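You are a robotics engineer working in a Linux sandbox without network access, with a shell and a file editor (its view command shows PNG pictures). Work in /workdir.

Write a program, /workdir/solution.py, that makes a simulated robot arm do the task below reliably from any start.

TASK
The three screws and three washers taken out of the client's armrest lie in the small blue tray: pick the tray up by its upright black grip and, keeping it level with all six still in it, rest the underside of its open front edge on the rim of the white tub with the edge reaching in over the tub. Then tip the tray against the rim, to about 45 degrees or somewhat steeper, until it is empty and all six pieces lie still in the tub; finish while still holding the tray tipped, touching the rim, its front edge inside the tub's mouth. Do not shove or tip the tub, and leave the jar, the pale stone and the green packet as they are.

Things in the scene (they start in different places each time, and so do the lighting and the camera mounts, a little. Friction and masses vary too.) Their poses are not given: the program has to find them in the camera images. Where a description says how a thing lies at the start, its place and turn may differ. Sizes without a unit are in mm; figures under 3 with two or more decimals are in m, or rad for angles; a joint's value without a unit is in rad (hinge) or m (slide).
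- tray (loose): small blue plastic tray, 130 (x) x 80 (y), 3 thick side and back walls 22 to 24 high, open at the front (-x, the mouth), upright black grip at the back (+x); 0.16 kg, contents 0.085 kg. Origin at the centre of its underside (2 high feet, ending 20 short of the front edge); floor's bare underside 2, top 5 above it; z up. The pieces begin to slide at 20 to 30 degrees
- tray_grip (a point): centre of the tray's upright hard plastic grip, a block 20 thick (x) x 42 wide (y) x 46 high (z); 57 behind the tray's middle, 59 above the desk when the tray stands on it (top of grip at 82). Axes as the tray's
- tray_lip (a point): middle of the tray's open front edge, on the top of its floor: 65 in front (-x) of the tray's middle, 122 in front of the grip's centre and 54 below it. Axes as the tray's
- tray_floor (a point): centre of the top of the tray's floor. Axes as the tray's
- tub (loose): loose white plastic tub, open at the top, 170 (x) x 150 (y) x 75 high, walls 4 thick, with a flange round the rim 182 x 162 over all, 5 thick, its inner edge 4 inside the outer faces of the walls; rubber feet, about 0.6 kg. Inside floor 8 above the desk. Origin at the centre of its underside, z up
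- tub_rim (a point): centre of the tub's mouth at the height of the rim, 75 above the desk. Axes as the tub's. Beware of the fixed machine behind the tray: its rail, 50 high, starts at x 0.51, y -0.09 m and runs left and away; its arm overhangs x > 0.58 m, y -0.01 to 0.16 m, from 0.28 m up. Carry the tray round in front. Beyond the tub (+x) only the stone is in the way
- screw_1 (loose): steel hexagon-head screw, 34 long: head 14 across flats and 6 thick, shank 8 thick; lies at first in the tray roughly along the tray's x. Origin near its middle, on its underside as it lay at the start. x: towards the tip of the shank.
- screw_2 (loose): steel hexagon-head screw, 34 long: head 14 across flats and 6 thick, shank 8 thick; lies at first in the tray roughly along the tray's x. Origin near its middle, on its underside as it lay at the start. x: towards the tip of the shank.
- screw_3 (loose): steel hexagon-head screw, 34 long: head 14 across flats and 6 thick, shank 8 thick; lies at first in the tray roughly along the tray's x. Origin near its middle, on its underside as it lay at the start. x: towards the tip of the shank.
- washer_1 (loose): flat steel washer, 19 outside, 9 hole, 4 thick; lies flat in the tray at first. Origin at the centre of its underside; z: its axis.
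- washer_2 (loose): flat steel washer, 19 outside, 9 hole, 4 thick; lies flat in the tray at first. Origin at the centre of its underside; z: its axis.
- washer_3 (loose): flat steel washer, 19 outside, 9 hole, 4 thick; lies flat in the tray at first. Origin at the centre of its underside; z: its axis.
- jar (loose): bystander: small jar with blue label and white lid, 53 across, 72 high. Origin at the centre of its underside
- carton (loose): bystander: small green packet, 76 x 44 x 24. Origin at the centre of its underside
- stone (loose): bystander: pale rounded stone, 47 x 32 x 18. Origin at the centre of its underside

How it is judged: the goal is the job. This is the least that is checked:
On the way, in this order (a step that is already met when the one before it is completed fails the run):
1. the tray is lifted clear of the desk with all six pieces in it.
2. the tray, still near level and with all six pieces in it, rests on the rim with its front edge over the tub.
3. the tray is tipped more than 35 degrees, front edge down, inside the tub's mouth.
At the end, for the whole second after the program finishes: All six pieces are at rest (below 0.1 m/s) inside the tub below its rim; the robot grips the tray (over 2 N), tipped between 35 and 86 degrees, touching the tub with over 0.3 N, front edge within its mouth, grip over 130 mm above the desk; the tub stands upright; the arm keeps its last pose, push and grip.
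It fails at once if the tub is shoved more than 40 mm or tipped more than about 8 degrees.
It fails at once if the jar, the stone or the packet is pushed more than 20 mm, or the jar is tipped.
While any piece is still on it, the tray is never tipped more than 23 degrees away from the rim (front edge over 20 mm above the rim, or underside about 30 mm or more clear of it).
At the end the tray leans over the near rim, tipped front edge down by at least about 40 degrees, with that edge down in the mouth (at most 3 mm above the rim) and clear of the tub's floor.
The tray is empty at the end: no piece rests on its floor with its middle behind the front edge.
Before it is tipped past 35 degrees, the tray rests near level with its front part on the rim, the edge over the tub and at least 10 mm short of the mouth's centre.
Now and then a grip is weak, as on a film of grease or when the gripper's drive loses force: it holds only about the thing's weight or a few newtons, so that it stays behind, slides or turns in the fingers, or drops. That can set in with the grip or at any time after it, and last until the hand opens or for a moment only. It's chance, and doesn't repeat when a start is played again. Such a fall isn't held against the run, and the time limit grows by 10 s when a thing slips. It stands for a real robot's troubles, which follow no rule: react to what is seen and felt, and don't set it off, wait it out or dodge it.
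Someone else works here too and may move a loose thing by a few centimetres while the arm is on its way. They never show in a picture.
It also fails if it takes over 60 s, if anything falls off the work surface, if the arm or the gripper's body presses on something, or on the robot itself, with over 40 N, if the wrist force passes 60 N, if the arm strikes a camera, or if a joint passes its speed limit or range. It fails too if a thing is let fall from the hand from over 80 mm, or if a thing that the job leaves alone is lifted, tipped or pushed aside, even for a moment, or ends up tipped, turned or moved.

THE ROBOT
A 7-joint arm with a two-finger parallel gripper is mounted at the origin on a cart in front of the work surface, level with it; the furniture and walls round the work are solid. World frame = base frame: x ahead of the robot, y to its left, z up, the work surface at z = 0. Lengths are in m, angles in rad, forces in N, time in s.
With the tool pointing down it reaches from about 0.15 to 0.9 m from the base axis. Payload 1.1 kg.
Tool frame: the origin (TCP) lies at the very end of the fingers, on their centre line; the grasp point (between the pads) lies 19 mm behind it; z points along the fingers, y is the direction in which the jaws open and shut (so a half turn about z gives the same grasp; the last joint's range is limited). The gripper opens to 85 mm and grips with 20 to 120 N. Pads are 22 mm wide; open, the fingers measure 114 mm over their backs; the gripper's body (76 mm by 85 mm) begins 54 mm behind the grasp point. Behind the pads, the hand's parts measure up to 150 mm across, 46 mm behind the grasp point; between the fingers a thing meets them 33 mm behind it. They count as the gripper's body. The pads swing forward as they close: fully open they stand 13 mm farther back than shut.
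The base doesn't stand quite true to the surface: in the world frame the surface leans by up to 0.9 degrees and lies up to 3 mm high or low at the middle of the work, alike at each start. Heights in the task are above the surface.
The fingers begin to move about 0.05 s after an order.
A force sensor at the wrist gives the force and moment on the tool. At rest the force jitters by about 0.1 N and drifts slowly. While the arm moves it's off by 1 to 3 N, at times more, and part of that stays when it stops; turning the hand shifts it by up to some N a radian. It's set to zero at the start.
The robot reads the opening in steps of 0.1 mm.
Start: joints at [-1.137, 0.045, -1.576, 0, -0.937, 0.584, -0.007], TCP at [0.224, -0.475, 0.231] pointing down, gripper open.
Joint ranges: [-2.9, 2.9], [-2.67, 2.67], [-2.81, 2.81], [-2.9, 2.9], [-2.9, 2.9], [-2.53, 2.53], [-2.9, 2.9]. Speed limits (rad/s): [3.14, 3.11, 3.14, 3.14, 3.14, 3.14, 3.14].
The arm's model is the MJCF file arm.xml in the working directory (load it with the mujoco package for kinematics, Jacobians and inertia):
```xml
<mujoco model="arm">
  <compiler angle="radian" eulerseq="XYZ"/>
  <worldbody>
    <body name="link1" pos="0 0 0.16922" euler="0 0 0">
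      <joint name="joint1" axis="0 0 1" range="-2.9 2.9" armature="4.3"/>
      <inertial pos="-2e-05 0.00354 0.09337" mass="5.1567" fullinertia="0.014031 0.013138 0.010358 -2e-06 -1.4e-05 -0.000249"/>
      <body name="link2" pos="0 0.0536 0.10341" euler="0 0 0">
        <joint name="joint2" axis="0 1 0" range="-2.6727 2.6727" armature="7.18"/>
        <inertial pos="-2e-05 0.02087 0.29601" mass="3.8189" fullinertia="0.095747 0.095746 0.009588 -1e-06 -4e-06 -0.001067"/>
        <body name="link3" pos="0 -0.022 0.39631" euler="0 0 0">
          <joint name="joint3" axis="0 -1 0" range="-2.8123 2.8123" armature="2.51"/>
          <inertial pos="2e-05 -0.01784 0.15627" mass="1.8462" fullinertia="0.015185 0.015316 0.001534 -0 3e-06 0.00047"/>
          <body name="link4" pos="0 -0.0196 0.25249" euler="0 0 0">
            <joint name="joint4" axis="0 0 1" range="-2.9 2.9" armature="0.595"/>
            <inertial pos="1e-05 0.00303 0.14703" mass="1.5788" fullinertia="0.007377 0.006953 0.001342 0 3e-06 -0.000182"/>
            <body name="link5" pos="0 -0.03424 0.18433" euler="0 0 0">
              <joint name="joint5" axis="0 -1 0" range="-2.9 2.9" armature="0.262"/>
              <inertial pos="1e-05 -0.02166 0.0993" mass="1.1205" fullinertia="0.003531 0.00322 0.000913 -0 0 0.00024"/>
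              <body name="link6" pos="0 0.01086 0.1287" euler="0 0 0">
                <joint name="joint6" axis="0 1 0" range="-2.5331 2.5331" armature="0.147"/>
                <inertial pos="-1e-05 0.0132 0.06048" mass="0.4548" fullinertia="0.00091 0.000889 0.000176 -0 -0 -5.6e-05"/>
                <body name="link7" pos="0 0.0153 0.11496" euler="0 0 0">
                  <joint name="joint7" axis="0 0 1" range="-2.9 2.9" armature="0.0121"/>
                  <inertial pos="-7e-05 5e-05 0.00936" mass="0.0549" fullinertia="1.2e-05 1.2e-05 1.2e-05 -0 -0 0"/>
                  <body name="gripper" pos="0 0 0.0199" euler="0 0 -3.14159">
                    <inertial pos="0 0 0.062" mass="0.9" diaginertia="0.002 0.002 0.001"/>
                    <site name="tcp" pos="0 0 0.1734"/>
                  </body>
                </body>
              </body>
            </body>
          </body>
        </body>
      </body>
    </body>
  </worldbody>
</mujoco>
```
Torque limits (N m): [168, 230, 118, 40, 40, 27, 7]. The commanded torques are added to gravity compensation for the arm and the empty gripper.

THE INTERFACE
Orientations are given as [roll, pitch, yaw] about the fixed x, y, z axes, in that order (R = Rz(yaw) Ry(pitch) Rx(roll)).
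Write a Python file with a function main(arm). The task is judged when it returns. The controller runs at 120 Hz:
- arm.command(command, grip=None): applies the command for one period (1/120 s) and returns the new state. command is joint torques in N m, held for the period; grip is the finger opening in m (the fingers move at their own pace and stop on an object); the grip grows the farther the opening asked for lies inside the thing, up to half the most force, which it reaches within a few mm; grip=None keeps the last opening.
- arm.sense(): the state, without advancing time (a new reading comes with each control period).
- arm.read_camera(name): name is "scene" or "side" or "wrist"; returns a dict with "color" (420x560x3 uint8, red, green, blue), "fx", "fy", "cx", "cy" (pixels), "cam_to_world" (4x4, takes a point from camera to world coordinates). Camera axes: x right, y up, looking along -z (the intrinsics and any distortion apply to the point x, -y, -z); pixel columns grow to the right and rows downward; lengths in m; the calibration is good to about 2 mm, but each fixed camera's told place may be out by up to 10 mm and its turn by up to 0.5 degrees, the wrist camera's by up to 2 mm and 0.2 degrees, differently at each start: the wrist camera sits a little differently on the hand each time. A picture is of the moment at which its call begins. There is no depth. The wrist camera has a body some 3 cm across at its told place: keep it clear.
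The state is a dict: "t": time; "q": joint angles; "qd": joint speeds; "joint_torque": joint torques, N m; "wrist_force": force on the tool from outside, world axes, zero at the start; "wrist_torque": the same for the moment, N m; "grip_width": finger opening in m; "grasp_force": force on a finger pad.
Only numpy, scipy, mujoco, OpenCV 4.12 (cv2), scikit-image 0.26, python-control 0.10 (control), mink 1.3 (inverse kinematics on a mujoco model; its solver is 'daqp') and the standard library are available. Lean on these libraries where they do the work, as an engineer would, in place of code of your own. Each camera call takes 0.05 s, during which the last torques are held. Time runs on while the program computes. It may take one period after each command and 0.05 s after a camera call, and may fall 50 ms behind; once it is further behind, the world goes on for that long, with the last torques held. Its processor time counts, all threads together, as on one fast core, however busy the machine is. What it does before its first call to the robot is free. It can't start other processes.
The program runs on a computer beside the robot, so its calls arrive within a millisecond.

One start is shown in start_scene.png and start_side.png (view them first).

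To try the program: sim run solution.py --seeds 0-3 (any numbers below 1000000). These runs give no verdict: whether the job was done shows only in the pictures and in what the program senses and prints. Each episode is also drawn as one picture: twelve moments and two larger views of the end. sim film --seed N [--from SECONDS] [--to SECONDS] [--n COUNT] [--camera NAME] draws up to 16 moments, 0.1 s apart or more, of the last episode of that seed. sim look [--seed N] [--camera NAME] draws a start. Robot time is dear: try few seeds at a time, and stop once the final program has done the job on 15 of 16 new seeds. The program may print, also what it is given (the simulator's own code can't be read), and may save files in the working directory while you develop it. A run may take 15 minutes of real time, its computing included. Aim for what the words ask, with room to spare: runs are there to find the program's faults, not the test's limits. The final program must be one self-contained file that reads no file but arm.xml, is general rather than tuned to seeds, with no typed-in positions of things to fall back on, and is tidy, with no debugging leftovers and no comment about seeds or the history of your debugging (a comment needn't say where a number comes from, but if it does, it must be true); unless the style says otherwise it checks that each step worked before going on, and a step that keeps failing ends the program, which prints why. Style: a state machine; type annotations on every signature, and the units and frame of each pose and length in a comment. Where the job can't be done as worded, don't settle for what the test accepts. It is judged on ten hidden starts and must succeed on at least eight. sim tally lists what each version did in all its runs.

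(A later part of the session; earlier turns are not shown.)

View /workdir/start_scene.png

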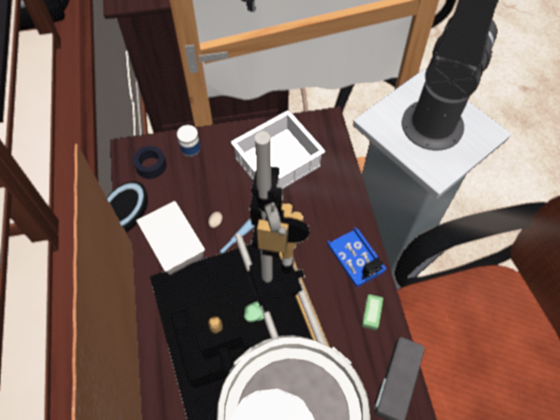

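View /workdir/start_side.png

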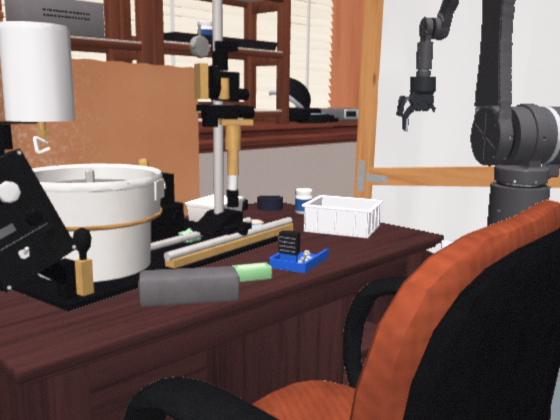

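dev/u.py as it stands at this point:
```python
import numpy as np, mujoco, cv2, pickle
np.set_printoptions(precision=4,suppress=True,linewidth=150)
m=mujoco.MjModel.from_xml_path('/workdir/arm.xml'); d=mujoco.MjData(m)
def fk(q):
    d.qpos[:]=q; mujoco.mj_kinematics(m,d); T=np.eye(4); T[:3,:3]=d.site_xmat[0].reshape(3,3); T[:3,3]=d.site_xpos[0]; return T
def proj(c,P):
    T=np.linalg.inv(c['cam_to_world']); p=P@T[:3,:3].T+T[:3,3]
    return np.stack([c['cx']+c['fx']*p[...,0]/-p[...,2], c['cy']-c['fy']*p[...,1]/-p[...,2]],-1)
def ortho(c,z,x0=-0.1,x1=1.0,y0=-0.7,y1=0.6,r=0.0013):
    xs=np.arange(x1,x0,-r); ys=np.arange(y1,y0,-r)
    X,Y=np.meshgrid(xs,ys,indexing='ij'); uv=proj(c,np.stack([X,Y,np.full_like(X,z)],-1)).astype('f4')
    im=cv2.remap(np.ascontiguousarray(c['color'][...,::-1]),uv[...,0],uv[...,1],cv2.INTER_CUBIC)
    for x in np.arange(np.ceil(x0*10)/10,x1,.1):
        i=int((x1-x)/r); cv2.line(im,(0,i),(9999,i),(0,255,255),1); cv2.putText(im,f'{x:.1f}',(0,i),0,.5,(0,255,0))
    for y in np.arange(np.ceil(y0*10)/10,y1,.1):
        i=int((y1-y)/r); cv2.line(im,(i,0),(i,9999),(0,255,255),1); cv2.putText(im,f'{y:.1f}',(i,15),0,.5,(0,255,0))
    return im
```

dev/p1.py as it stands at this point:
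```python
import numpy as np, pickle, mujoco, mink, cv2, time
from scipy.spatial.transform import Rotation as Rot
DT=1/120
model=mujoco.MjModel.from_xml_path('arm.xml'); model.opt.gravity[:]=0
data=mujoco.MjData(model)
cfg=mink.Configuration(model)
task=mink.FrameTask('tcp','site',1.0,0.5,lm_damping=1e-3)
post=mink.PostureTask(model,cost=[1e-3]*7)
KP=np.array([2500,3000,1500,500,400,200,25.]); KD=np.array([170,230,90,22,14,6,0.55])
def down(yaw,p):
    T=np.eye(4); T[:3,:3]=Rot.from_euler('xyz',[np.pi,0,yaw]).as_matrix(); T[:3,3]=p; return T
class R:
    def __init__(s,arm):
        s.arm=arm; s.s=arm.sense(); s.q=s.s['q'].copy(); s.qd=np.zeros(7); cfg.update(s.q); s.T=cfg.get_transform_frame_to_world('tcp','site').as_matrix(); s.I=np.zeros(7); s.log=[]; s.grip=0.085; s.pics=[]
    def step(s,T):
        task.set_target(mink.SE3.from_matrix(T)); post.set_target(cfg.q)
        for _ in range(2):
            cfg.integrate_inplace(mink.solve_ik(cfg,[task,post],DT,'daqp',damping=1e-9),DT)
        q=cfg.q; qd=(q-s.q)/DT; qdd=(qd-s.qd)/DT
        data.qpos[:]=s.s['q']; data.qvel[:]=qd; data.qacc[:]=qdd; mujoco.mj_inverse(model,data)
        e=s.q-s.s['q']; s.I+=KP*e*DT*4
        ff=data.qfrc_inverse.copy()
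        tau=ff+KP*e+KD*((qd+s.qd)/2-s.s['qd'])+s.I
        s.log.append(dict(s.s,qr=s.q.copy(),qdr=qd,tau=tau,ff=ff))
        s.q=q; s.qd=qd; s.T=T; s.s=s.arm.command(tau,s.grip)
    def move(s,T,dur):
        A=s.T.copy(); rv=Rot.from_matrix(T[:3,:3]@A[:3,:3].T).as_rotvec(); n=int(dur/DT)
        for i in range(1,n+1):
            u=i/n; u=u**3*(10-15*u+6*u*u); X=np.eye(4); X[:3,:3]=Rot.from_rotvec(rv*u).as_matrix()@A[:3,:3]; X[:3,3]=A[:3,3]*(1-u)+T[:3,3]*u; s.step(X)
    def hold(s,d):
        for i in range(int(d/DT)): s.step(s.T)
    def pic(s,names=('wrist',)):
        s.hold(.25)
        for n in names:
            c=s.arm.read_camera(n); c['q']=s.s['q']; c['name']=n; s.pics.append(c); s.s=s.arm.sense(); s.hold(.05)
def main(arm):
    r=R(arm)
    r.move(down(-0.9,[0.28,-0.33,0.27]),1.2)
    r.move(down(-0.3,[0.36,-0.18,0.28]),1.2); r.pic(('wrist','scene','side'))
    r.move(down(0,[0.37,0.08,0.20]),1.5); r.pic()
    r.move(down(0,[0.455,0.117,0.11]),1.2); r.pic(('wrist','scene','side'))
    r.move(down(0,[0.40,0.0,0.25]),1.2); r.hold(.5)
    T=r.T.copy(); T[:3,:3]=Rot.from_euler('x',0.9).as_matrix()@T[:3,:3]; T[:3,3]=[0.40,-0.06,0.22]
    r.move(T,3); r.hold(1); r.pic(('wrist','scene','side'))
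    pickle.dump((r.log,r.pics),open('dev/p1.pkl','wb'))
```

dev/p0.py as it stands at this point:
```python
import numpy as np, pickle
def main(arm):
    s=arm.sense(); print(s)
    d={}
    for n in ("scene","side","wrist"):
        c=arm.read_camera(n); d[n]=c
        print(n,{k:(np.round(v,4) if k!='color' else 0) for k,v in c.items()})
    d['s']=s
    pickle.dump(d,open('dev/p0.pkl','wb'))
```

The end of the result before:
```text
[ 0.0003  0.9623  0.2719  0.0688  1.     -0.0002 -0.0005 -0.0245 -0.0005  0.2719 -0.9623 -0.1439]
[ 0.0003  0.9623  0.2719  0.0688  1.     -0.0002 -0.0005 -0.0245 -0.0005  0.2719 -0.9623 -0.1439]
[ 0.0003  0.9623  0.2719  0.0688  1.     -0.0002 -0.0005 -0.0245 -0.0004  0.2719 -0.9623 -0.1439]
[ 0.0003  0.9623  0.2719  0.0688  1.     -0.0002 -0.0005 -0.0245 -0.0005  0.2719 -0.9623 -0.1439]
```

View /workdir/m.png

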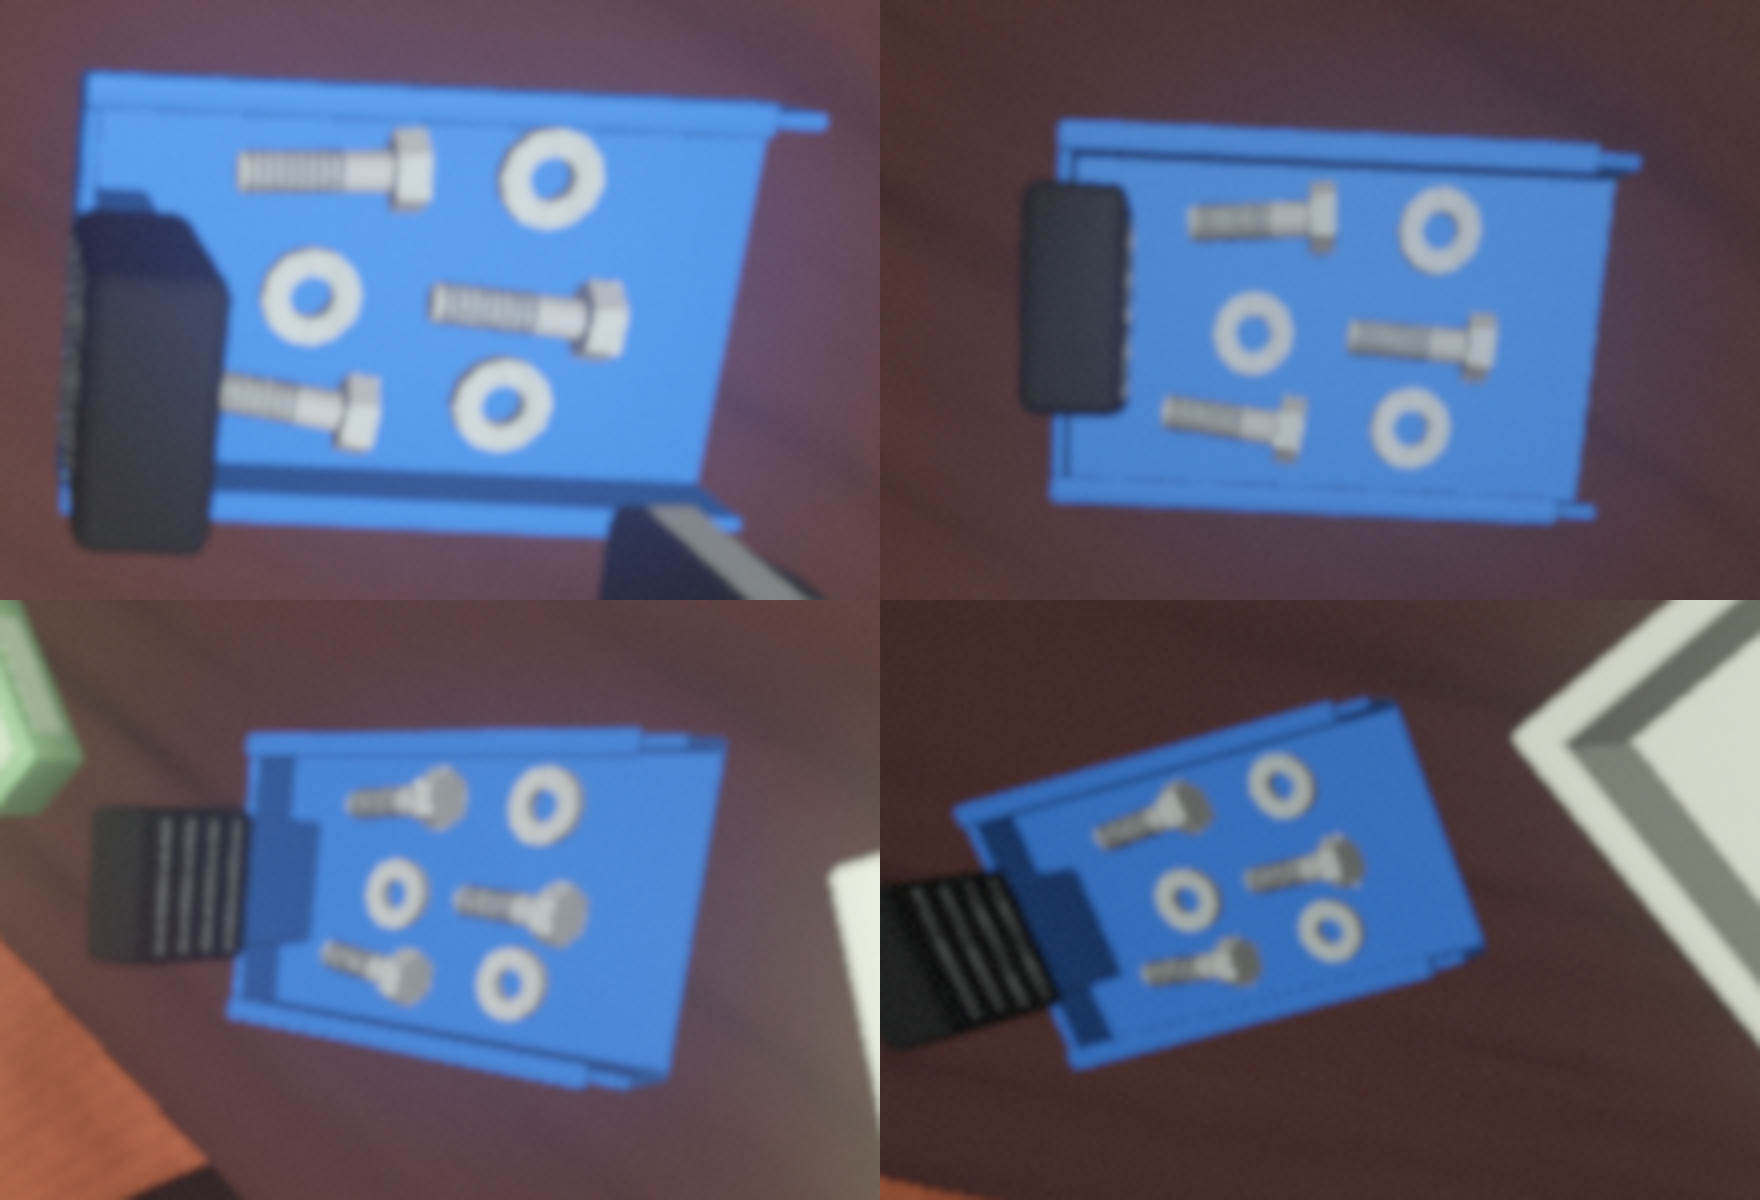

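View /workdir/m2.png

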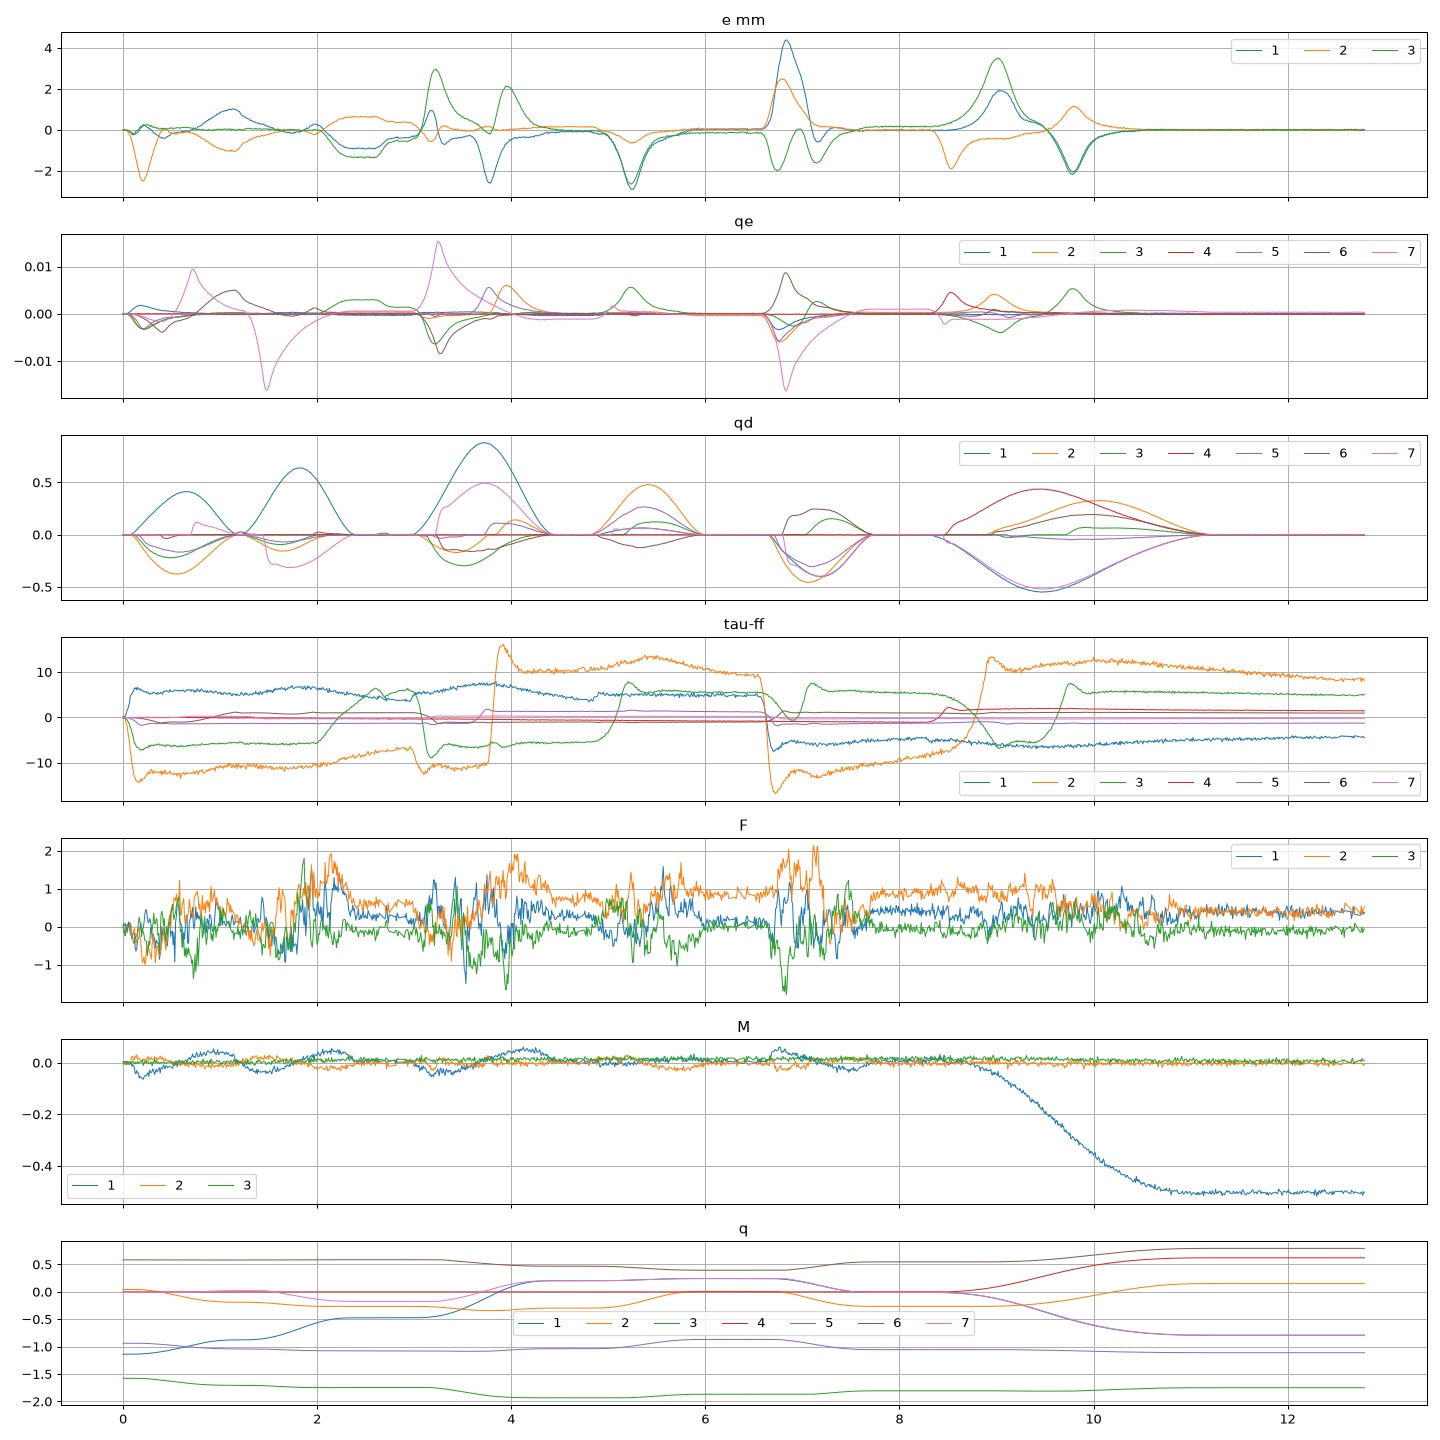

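```bash
cd /workdir; cat > dev/ident.py <<'E'
import sys; sys.path.insert(0,'dev')
from u import *
L,P=pickle.load(open(sys.argv[1],'rb'))[:2]
g=lambda k:np.array([l[k] for l in L]); t=g('t'); q=g('q'); qd=g('qd'); tau=g('tau'); jt=g('joint_torque')
m.opt.gravity[:]=0
need=[]
for i in range(len(t)-1):
    d.qpos[:]=q[i]; d.qvel[:]=(qd[i]+qd[i+1])/2; d.qacc[:]=(qd[i+1]-qd[i])/(t[i+1]-t[i]); mujoco.mj_inverse(m,d); need.append(d.qfrc_inverse.copy())
need=np.array(need); n=len(need)
for j in range(7):
    i=np.arange(4,n); i=i[(abs(qd[i,j])>.02)&(abs(qd[i+1,j])>.02)]
    A=np.c_[np.sign(qd[i,j]),qd[i,j],np.ones(len(i))]
    x=np.linalg.lstsq(A,tau[i,j]-need[i,j],rcond=None)[0]
    B=np.c_[A,tau[i,j],tau[i-1,j],tau[i-2,j],tau[i-3,j]]
    y=np.linalg.lstsq(B,need[i,j],rcond=None)[0]
    print(j+1,x,np.std(tau[i,j]-need[i,j]-A@x).round(3),'lags',y[3:])
r=(t>12)&(t<12.7); print('noise q',q[r].std(0)*1e3,'qd',qd[r].std(0))
M=np.zeros((7,7)); mujoco.mj_forward(m,d); 
try: mujoco.mj_fullM(m,M,d.qM)
except Exception as e: print(e); mujoco.mj_fullM(m,d,M)
print(np.diag(M), mujoco.__version__)
E
python dev/ident.py dev/p1.pkl
cat > dev/geo.py <<'E'
import sys; sys.path.insert(0,'dev')
from u import *
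from scipy.ndimage import map_coordinates as mc
from scipy.optimize import least_squares
from scipy.spatial.transform import Rotation as Rot
L,P=pickle.load(open('dev/p1.pkl','rb'))
def W(x,p): return p@Rot.from_euler('xyz',x[3:6]).as_matrix().T+x[:3]
def meas(c,f,x,a,b,out,R,thr):
    p=np.linspace(a,b,30); uv=proj(c,W(x,p)); t=uv[-1]-uv[0]; t/=np.linalg.norm(t); n=np.array([t[1],-t[0]])
    if (proj(c,W(x,p[15]+1e-3*np.array(out)))-uv[15])@n<0: n=-n
    s=np.arange(-R,R+.01,.25); pts=uv[:,None]+s[None,:,None]*n
    pr=mc(f,[pts[...,1],pts[...,0]],order=1,mode='nearest'); g=pr[:,:-8]-pr[:,8:]; s=s[4:-4]
    k=g.argmax(1); ok=(g.max(1)>thr)&(k>3)&(k<len(s)-4)&(uv>3).all(1)&(uv<[556,416]).all(1)
    off=[]
    for gi in g:
        w=np.clip(gi-.5*gi.max(),0,None)*(abs(s-s[gi.argmax()])<2); off.append((w*s).sum()/(w.sum()+1e-9))
    return ok,uv+np.array(off)[:,None]*n,n
def fit(views,feat,edges,x0,free,thr,Rs=(12,6,4,4)):
    x=np.array(x0,float)
    for R in Rs:
        M=[(c,i,*meas(c,feat(c),x,*e,R,thr)) for c in views for i,e in enumerate(edges(x))]
        def parts(z):
            y=x.copy(); y[free]=z; E=edges(y)
            return [((proj(c,W(y,np.linspace(E[i][0],E[i][1],30)))-uv)@n)[ok] for c,i,ok,uv,n in M]
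        s=least_squares(lambda z:np.concatenate(parts(z)),x[free],loss='cauchy',f_scale=.5,x_scale=1e-3); x[free]=s.x
    for (c,i,*_),r in zip(M,parts(s.x)):
        if len(r)>6: print('  ',c['name'],i,len(r),np.round([np.median(k) for k in np.array_split(r,5)],2))
    return x
def tub(x):
    E=[]
    for hx,hy,sg in ((.091,.081,1),(.081,.071,-1)):
        for s in (1,-1):
            E+=[((s*hx,-hy+.004,.075),(s*hx,hy-.004,.075),(s*sg,0,0)),((-hx+.004,s*hy,.075),(hx-.004,s*hy,.075),(0,s*sg,0))]
    return E
gray=lambda c:c['color'].astype(float).mean(2)
def back(c,u,v,z):
    T=c['cam_to_world']; r=T[:3,:3]@[(u-c['cx'])/c['fx'],-(v-c['cy'])/c['fy'],-1]; return T[:3,3]+r*(z-T[2,3])/r[2]
if __name__=='__main__':
    C=np.array([back(P[0],*u,.075) for u in ((158,115),(287,6),(388,160),(267,247))]); print(C,np.linalg.norm(C-np.roll(C,-1,0),axis=1))
    e=C[1]-C[0]; x0=[*C.mean(0)[:2],0,0,0,np.arctan2(e[1],e[0])]
    x=fit([P[0]],gray,tub,x0,[0,1,2,5],15); print(x)
    print(fit([P[0]],gray,tub,x,[0,1,2,3,4,5],15,(4,4)))
    print(fit([P[3]],gray,tub,x,[0,1,5],15,(4,4)))
    print(fit([P[1]],gray,tub,x,[0,1,5],15,(6,3,3)))
    blue=lambda c:c['color'][...,2].astype(float)-c['color'][...,0]
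    def tray(x):
        w,h,xb=x[6:9]
        return [((-.065,-.034,.005),(-.065,.034,.005),(-1,0,0)),((-.05,w,h),(.06,w,h),(0,1,0)),((-.05,-w,h),(.06,-w,h),(0,-1,0)),((xb,-.04,h),(xb,-.025,h),(1,0,0)),((xb,.04,h),(xb,.025,h),(1,0,0))]
    print(fit([P[3],P[4],P[7],P[0]],blue,tray,[.455,.06,0,0,0,1.53,.043,.024,.065],[0,1,2,5,6,7,8],30))
E
python dev/geo.py
```

```text
1 [4.875  2.989  0.0056] 0.881 lags [ 2.269  -0.7604 -0.4709 -0.0358]
2 [10.3408  6.3695  0.015 ] 1.529 lags [ 2.2558 -0.8284 -0.668   0.2433]
3 [ 5.5567  3.6159 -0.0253] 0.591 lags [ 2.4068 -0.8295 -1.0674  0.5191]
4 [0.8032 0.8443 0.8032] 0.142 lags [ 2.4622 -1.0248 -0.3016 -0.0106]
5 [ 1.306   0.5788 -0.0004] 0.079 lags [ 1.8099 -0.7953 -0.0734  0.0913]
6 [1.0249 0.4417 0.0039] 0.037 lags [ 1.5564 -0.6455  0.049   0.0788]
7 [ 0.2377  0.2139 -0.0001] 0.002 lags [ 1.0265 -0.1656  0.0182  0.0288]
noise q [0.0267 0.0228 0.0259 0.0261 0.0237 0.0245 0.0246] qd [0.001  0.0009 0.001  0.0009 0.0009 0.001  0.0009]
mj_fullM(): incompatible function arguments. The following argument types are supported:
    1. (m: mujoco._structs.MjModel, d: mujoco._structs.MjData, dst: typing.Annotated[numpy.typing.NDArray[numpy.float64], "[m, n]", "flags.writeable", "flags.c_contiguous"]) -> None

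Invoked with: <mujoco._structs.MjModel object at 0x7fb68d9fc6f0>, array([[0., 0., 0., 0., 0., 0., 0.],
       [0., 0., 0., 0., 0., 0., 0.],
       [0., 0., 0., 0., 0., 0., 0.],
       [0., 0., 0., 0., 0., 0., 0.],
       [0., 0., 0., 0., 0., 0., 0.],
       [0., 0., 0., 0., 0., 0., 0.],
       [0., 0., 0., 0., 0., 0., 0.]]), array([ 5.295 ,  8.8728, -0.1085,  3.454 , -0.6355, -0.0881,  0.7128,  0.0938, -0.079 ,  0.1646,  0.3781, -0.003 ,  0.1212,  0.0625, -0.0786,
        0.1873, -0.0594, -0.0006, -0.0247, -0.0494,  0.0147,  0.0131, -0.    ,  0.    , -0.0003, -0.0006,  0.0006, -0.0006])
[5.295  8.8728 3.454  0.7128 0.3781 0.1873 0.0131] 3.10.0
[[ 0.4622 -0.0573  0.075 ]
 [ 0.5182 -0.2115  0.075 ]
 [ 0.3478 -0.2721  0.075 ]
 [ 0.2906 -0.1194  0.075 ]] [0.1641 0.1808 0.163  0.1825]
   wrist 1 21 [ 0.    0.12  0.02  0.01 -0.13]
   wrist 2 30 [-0.17 -0.1  -0.06 -0.07  0.01]
   wrist 3 27 [-0.04  0.01  0.05  0.05  0.08]
   wrist 6 30 [-0.11 -0.09 -0.05 -0.07 -0.05]
   wrist 7 27 [-0.09 -0.01  0.03  0.06  0.07]
[ 0.3998 -0.1776  0.0054  0.      0.     -1.228 ]
   wrist 1 21 [-0.02  0.11  0.02  0.02 -0.11]
   wrist 2 30 [-0.16 -0.09 -0.07 -0.08 -0.  ]
   wrist 3 27 [-0.03  0.02  0.05  0.05  0.08]
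   wrist 6 30 [-0.12 -0.1  -0.05 -0.06 -0.04]
   wrist 7 27 [-0.1  -0.01  0.04  0.07  0.08]
[ 0.3997 -0.1776  0.0054 -0.0018 -0.0004 -1.2277]
   wrist 2 30 [ 0.06  0.2   0.06 -0.01 -0.11]
   wrist 6 8 [0.13 0.14 0.22 0.22 0.28]
[ 0.4003 -0.1753  0.0054  0.      0.     -1.2273]
   scene 2 28 [-0.25 -0.11  0.02  0.   -0.  ]
   scene 6 10 [-0.12 -0.25 -0.28 -0.29 -0.32]
[ 0.3979 -0.176   0.0054  0.      0.     -1.2254]
   wrist 0 30 [0.44 0.45 0.45 0.43 0.38]
   wrist 1 30 [0.27 0.29 0.33 0.33 0.33]
   wrist 2 30 [-0.02  0.03  0.02  0.01  0.07]
   wrist 3 23 [0.01 0.16 0.08 0.11 0.23]
   wrist 4 30 [-0.04  0.22  0.27  0.28  0.23]
   wrist 0 30 [-0.12 -0.16 -0.18 -0.2  -0.21]
   wrist 1 21 [-0.34 -0.31 -0.27 -0.17 -0.2 ]
   wrist 2 30 [ 0.13  0.14  0.02  0.03 -0.04]
   wrist 3 30 [-0.1  -0.07 -0.21 -0.19 -0.15]
   wrist 4 27 [ 0.26  0.06 -0.57 -1.14 -1.17]
   wrist 0 30 [-0.23 -0.2  -0.2  -0.23 -0.21]
   wrist 1 30 [-0.04 -0.08  0.03 -0.   -0.06]
   wrist 2 30 [ 0.08 -0.08  0.03  0.03 -0.2 ]
   wrist 3 30 [0.05 0.68 0.97 1.06 1.14]
   wrist 4 30 [0.05 0.53 0.87 0.89 0.94]
   wrist 0 30 [1.3  1.27 1.28 1.24 1.23]
   wrist 1 30 [-0.08 -0.07 -0.05 -0.03 -0.  ]
   wrist 2 30 [-0.09 -0.12 -0.08 -0.09 -0.1 ]
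   wrist 3 30 [-1.06 -0.5  -0.09 -0.06 -0.01]
   wrist 4 30 [-1.05 -0.65 -0.08 -0.09 -0.15]
[0.4535 0.0609 0.0002 0.     0.     1.5269 0.0422 0.0236 0.067 ]
```

```bash
cd /workdir; sed -i 's/e=C\[1\]-C\[0\]/e=C[1]-C[2]/' dev/geo.py; python dev/geo.py | head -38; python -c "
import sys; sys.path.insert(0,'dev')
from u import *
L,P=pickle.load(open('dev/p1.pkl','rb'))
print(P[7]['color'][405:,:12].sum(2))
print(P[0]['color'][110:121,200].T, P[0]['color'][130,160:215].T)
"
```

```text
[[ 0.4622 -0.0573  0.075 ]
 [ 0.5182 -0.2115  0.075 ]
 [ 0.3478 -0.2721  0.075 ]
 [ 0.2906 -0.1194  0.075 ]] [0.1641 0.1808 0.163  0.1825]
   wrist 0 30 [0.01 0.05 0.08 0.13 0.12]
   wrist 1 30 [-0.21 -0.11 -0.08 -0.01  0.1 ]
   wrist 2 30 [-0.08 -0.06 -0.03  0.01 -0.04]
   wrist 3 30 [0.05 0.05 0.2  0.21 0.27]
   wrist 4 30 [0.25 0.22 0.14 0.07 0.01]
   wrist 5 30 [-0.07 -0.07 -0.11 -0.14 -0.19]
   wrist 6 30 [ 0.12  0.07  0.03 -0.04 -0.14]
   wrist 7 30 [0.11 0.11 0.12 0.09 0.05]
[ 0.4052 -0.1645  0.0036  0.      0.      0.3441]
   wrist 0 30 [0.06 0.08 0.09 0.11 0.06]
   wrist 1 30 [-0.12 -0.06 -0.11 -0.11 -0.09]
   wrist 2 30 [ 0.01  0.01  0.02  0.03 -0.04]
   wrist 3 30 [0.14 0.1  0.17 0.13 0.12]
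   wrist 4 30 [0.17 0.15 0.1  0.04 0.  ]
   wrist 5 30 [-0.16 -0.1  -0.09 -0.05 -0.07]
   wrist 6 30 [ 0.09  0.06  0.02 -0.03 -0.12]
   wrist 7 30 [0.06 0.1  0.16 0.17 0.18]
[ 0.4049 -0.1647  0.0036 -0.0027  0.0077  0.3442]
   wrist 0 9 [ 0.12 -0.17 -0.66 -0.36  0.2 ]
   wrist 1 30 [-0.03  0.13  0.18 -0.01 -0.1 ]
   wrist 5 7 [0.15 0.15 0.19 0.19 0.25]
[ 0.4055 -0.1639  0.0036  0.      0.      0.3446]
   scene 1 29 [-0.21  0.02  0.06  0.08  0.14]
   scene 3 20 [-0.11 -0.2  -0.07 -0.08 -0.07]
   scene 5 9 [-0.03 -0.3  -0.34 -0.37 -0.39]
   scene 7 19 [-0.53 -0.32 -0.45 -0.44 -0.45]
[ 0.41   -0.1614  0.0036  0.      0.      0.3463]
   wrist 0 30 [0.44 0.45 0.45 0.43 0.38]
   wrist 1 30 [0.27 0.29 0.33 0.33 0.33]
   wrist 2 30 [-0.02  0.03  0.02  0.01  0.07]
   wrist 3 23 [0.01 0.16 0.08 0.11 0.23]
   wrist 4 30 [-0.04  0.22  0.27  0.28  0.23]
   wrist 0 30 [-0.12 -0.16 -0.18 -0.2  -0.21]
   wrist 1 21 [-0.34 -0.31 -0.27 -0.17 -0.2 ]
[[402 400 402 403 397 399 401 397 402 403 403 405]
 [400 399 401 397 398 398 401 399 402 402 404 402]
 [401 399 403 398 400 398 400 397 401 403 399 402]
 [403 400 399 399 400 401 400 401 405 404 404 410]
 [398 396 398 399 400 401 398 405 411 419 426 437]
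 [397 398 399 399 398 399 406 420 434 449 462 468]
 [398 402 401 401 406 414 431 448 467 481 483 489]
 [398 406 414 423 433 448 467 480 486 492 494 489]
 [416 429 448 457 467 477 486 492 493 491 489 484]
 [454 465 477 483 489 489 492 492 489 481 476 458]
 [483 488 487 490 491 489 485 480 469 454 433 406]
 [490 494 490 487 483 475 459 445 418 386 347 305]
 [488 488 482 473 458 435 412 374 323 267 214 167]
 [477 467 453 438 405 362 313 255 198 136  92  56]
 [460 444 413 380 331 254 191 130  76  29   7   6]]
[[210 210 210 210 210 210 210 211 210 210 211]
 [215 214 214 214 215 214 215 215 214 215 215]
 [201 200 200 200 200 200 200 200 199 200 200]] [[ 74  75  73  73  72  75  75  75  85 107 139 171 191 202 206 207 208 209 209 207 201 190 172 150 133 126 126 125 124 125 125 124 124 124 126 126
  127 128 137 155 178 197 206 210 210 210 210 210 210 211 211 211 211 211 211]
 [ 54  56  54  55  53  55  57  57  71 101 141 174 195 206 210 211 213 213 213 211 206 195 176 154 137 129 130 129 129 129 128 129 128 128 129 129
  130 132 141 160 182 201 211 214 215 215 215 215 215 215 215 215 215 216 215]
 [ 54  53  53  53  51  54  56  54  66  93 128 160 181 192 196 197 198 199 199 197 192 181 162 141 126 118 119 117 117 117 116 117 117 116 119 118
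  119 121 129 146 167 187 197 200 201 200 200 201 200 201 200 201 201 201 201]]
```

```bash
cd /workdir; cat > dev/geo2.py <<'E'
import sys; sys.path.insert(0,'dev')
from geo import *
blue=lambda c:c['color'][...,2].astype(float)-c['color'][...,0]
x0=np.array([.4535,.0609,0,0,0,1.5269])
# measure silhouette rays, print where they cut given heights in the tray frame
E={'front':((-.065,-.034,.005),(-.065,.034,.005),(-1,0,0),0),'y+':((-.045,.042,.024),(.04,.042,.024),(0,1,0),1),'y-':((-.045,-.042,.024),(.04,-.042,.024),(0,-1,0),1),'back-':((.066,-.038,.022),(.066,-.033,.022),(1,0,0),0),'back+':((.066,.038,.022),(.066,.033,.022),(1,0,0),0)}
Rm=Rot.from_euler('xyz',x0[3:]).as_matrix()
for k,(a,b,o,ax) in E.items():
  for i in (0,3,4,7):
    c=P[i]; ok,uv,n=meas(c,blue(c),x0,a,b,o,5,30)
    cam=(c['cam_to_world'][:3,3]-x0[:3])@Rm
    print(k,i,np.round(cam*1e3),{z:round(1e3*np.median([((back(c,*u,z/1e3)-x0[:3])@Rm)[ax] for u in uv[ok]]),1).item() for z in (2,5,8,22,24,27)})
E
python dev/geo2.py
```

```text
front 0 [-238.   11.  423.] {2: -62.0, 5: -63.2, 8: -64.5, 22: -70.4, 24: -71.2, 27: -72.5}
front 3 [ 43.  17. 344.] {2: -65.6, 5: -64.6, 8: -63.7, 22: -59.2, 24: -58.6, 27: -57.6}
front 4 [ 84. -67. 254.] {2: -67.0, 5: -65.2, 8: -63.4, 22: -55.1, 24: -53.9, 27: -52.1}
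front 7 [-218.  -25.  329.] {2: -63.6, 5: -65.1, 8: -66.5, 22: -73.1, 24: -74.0, 27: -75.4}
y+ 0 [-238.   11.  423.] {2: 44.0, 5: 43.8, 8: 43.5, 22: 42.4, 24: 42.2, 27: 42.0}
y+ 3 [ 43.  17. 344.] {2: 43.6, 5: 43.4, 8: 43.2, 22: 42.1, 24: 41.9, 27: 41.7}
y+ 4 [ 84. -67. 254.] {2: 52.8, 5: 51.4, 8: 50.0, 22: 43.3, 24: 42.4, 27: 41.0}
y+ 7 [-218.  -25.  329.] {2: 47.0, 5: 46.4, 8: 45.7, 22: 42.6, 24: 42.2, 27: 41.5}
y- 0 [-238.   11.  423.] {2: -45.1, 5: -44.7, 8: -44.3, 22: -42.5, 24: -42.2, 27: -41.8}
y- 3 [ 43.  17. 344.] {2: -46.1, 5: -45.6, 8: -45.0, 22: -42.5, 24: -42.1, 27: -41.5}
y- 4 [ 84. -67. 254.] {2: -39.7, 5: -40.1, 8: -40.4, 22: -41.9, 24: -42.1, 27: -42.4}
y- 7 [-218.  -25.  329.] {2: -43.4, 5: -43.2, 8: -43.0, 22: -42.2, 24: -42.1, 27: -42.0}
back- 0 [-238.   11.  423.] {2: 84.2, 5: 81.9, 8: 79.6, 22: 68.9, 24: 67.4, 27: 65.1}
back- 3 [ 43.  17. 344.] {2: 68.6, 5: 68.4, 8: 68.2, 22: 67.1, 24: 67.0, 27: 66.8}
back- 4 [ 84. -67. 254.] {2: 65.5, 5: 65.8, 8: 66.0, 22: 67.0, 24: 67.1, 27: 67.3}
back- 7 [-218.  -25.  329.] {2: 86.4, 5: 83.6, 8: 80.8, 22: 67.7, 24: 65.9, 27: 63.1}
back+ 0 [-238.   11.  423.] {2: 84.6, 5: 82.3, 8: 80.0, 22: 69.3, 24: 67.7, 27: 65.4}
back+ 3 [ 43.  17. 344.] {2: 68.5, 5: 68.3, 8: 68.0, 22: 67.0, 24: 66.8, 27: 66.6}
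back+ 4 [ 84. -67. 254.] {2: 65.6, 5: 65.8, 8: 66.0, 22: 67.0, 24: 67.2, 27: 67.4}
back+ 7 [-218.  -25.  329.] {2: 86.4, 5: 83.6, 8: 80.8, 22: 67.8, 24: 65.9, 27: 63.1}
```

```bash
cd /workdir; rm pics/look*; for s in $(seq 10 29); do sim look --seed $s --camera scene | cut -d' ' -f2; done > dev/looks.txt; python -c "
import sys; sys.path.insert(0,'dev')
from u import *
c=pickle.load(open('dev/p0.pkl','rb'))['scene']
im=[]
for f in open('dev/looks.txt').read().split():
    c['color']=cv2.imread(f)[...,::-1]; im.append(ortho(c,0.04,0.15,0.68,-0.42,0.33,0.0017))
cv2.imwrite('m.png',np.vstack([np.hstack(im[i:i+4]) for i in range(0,20,4)]))"
```

View /workdir/m.png

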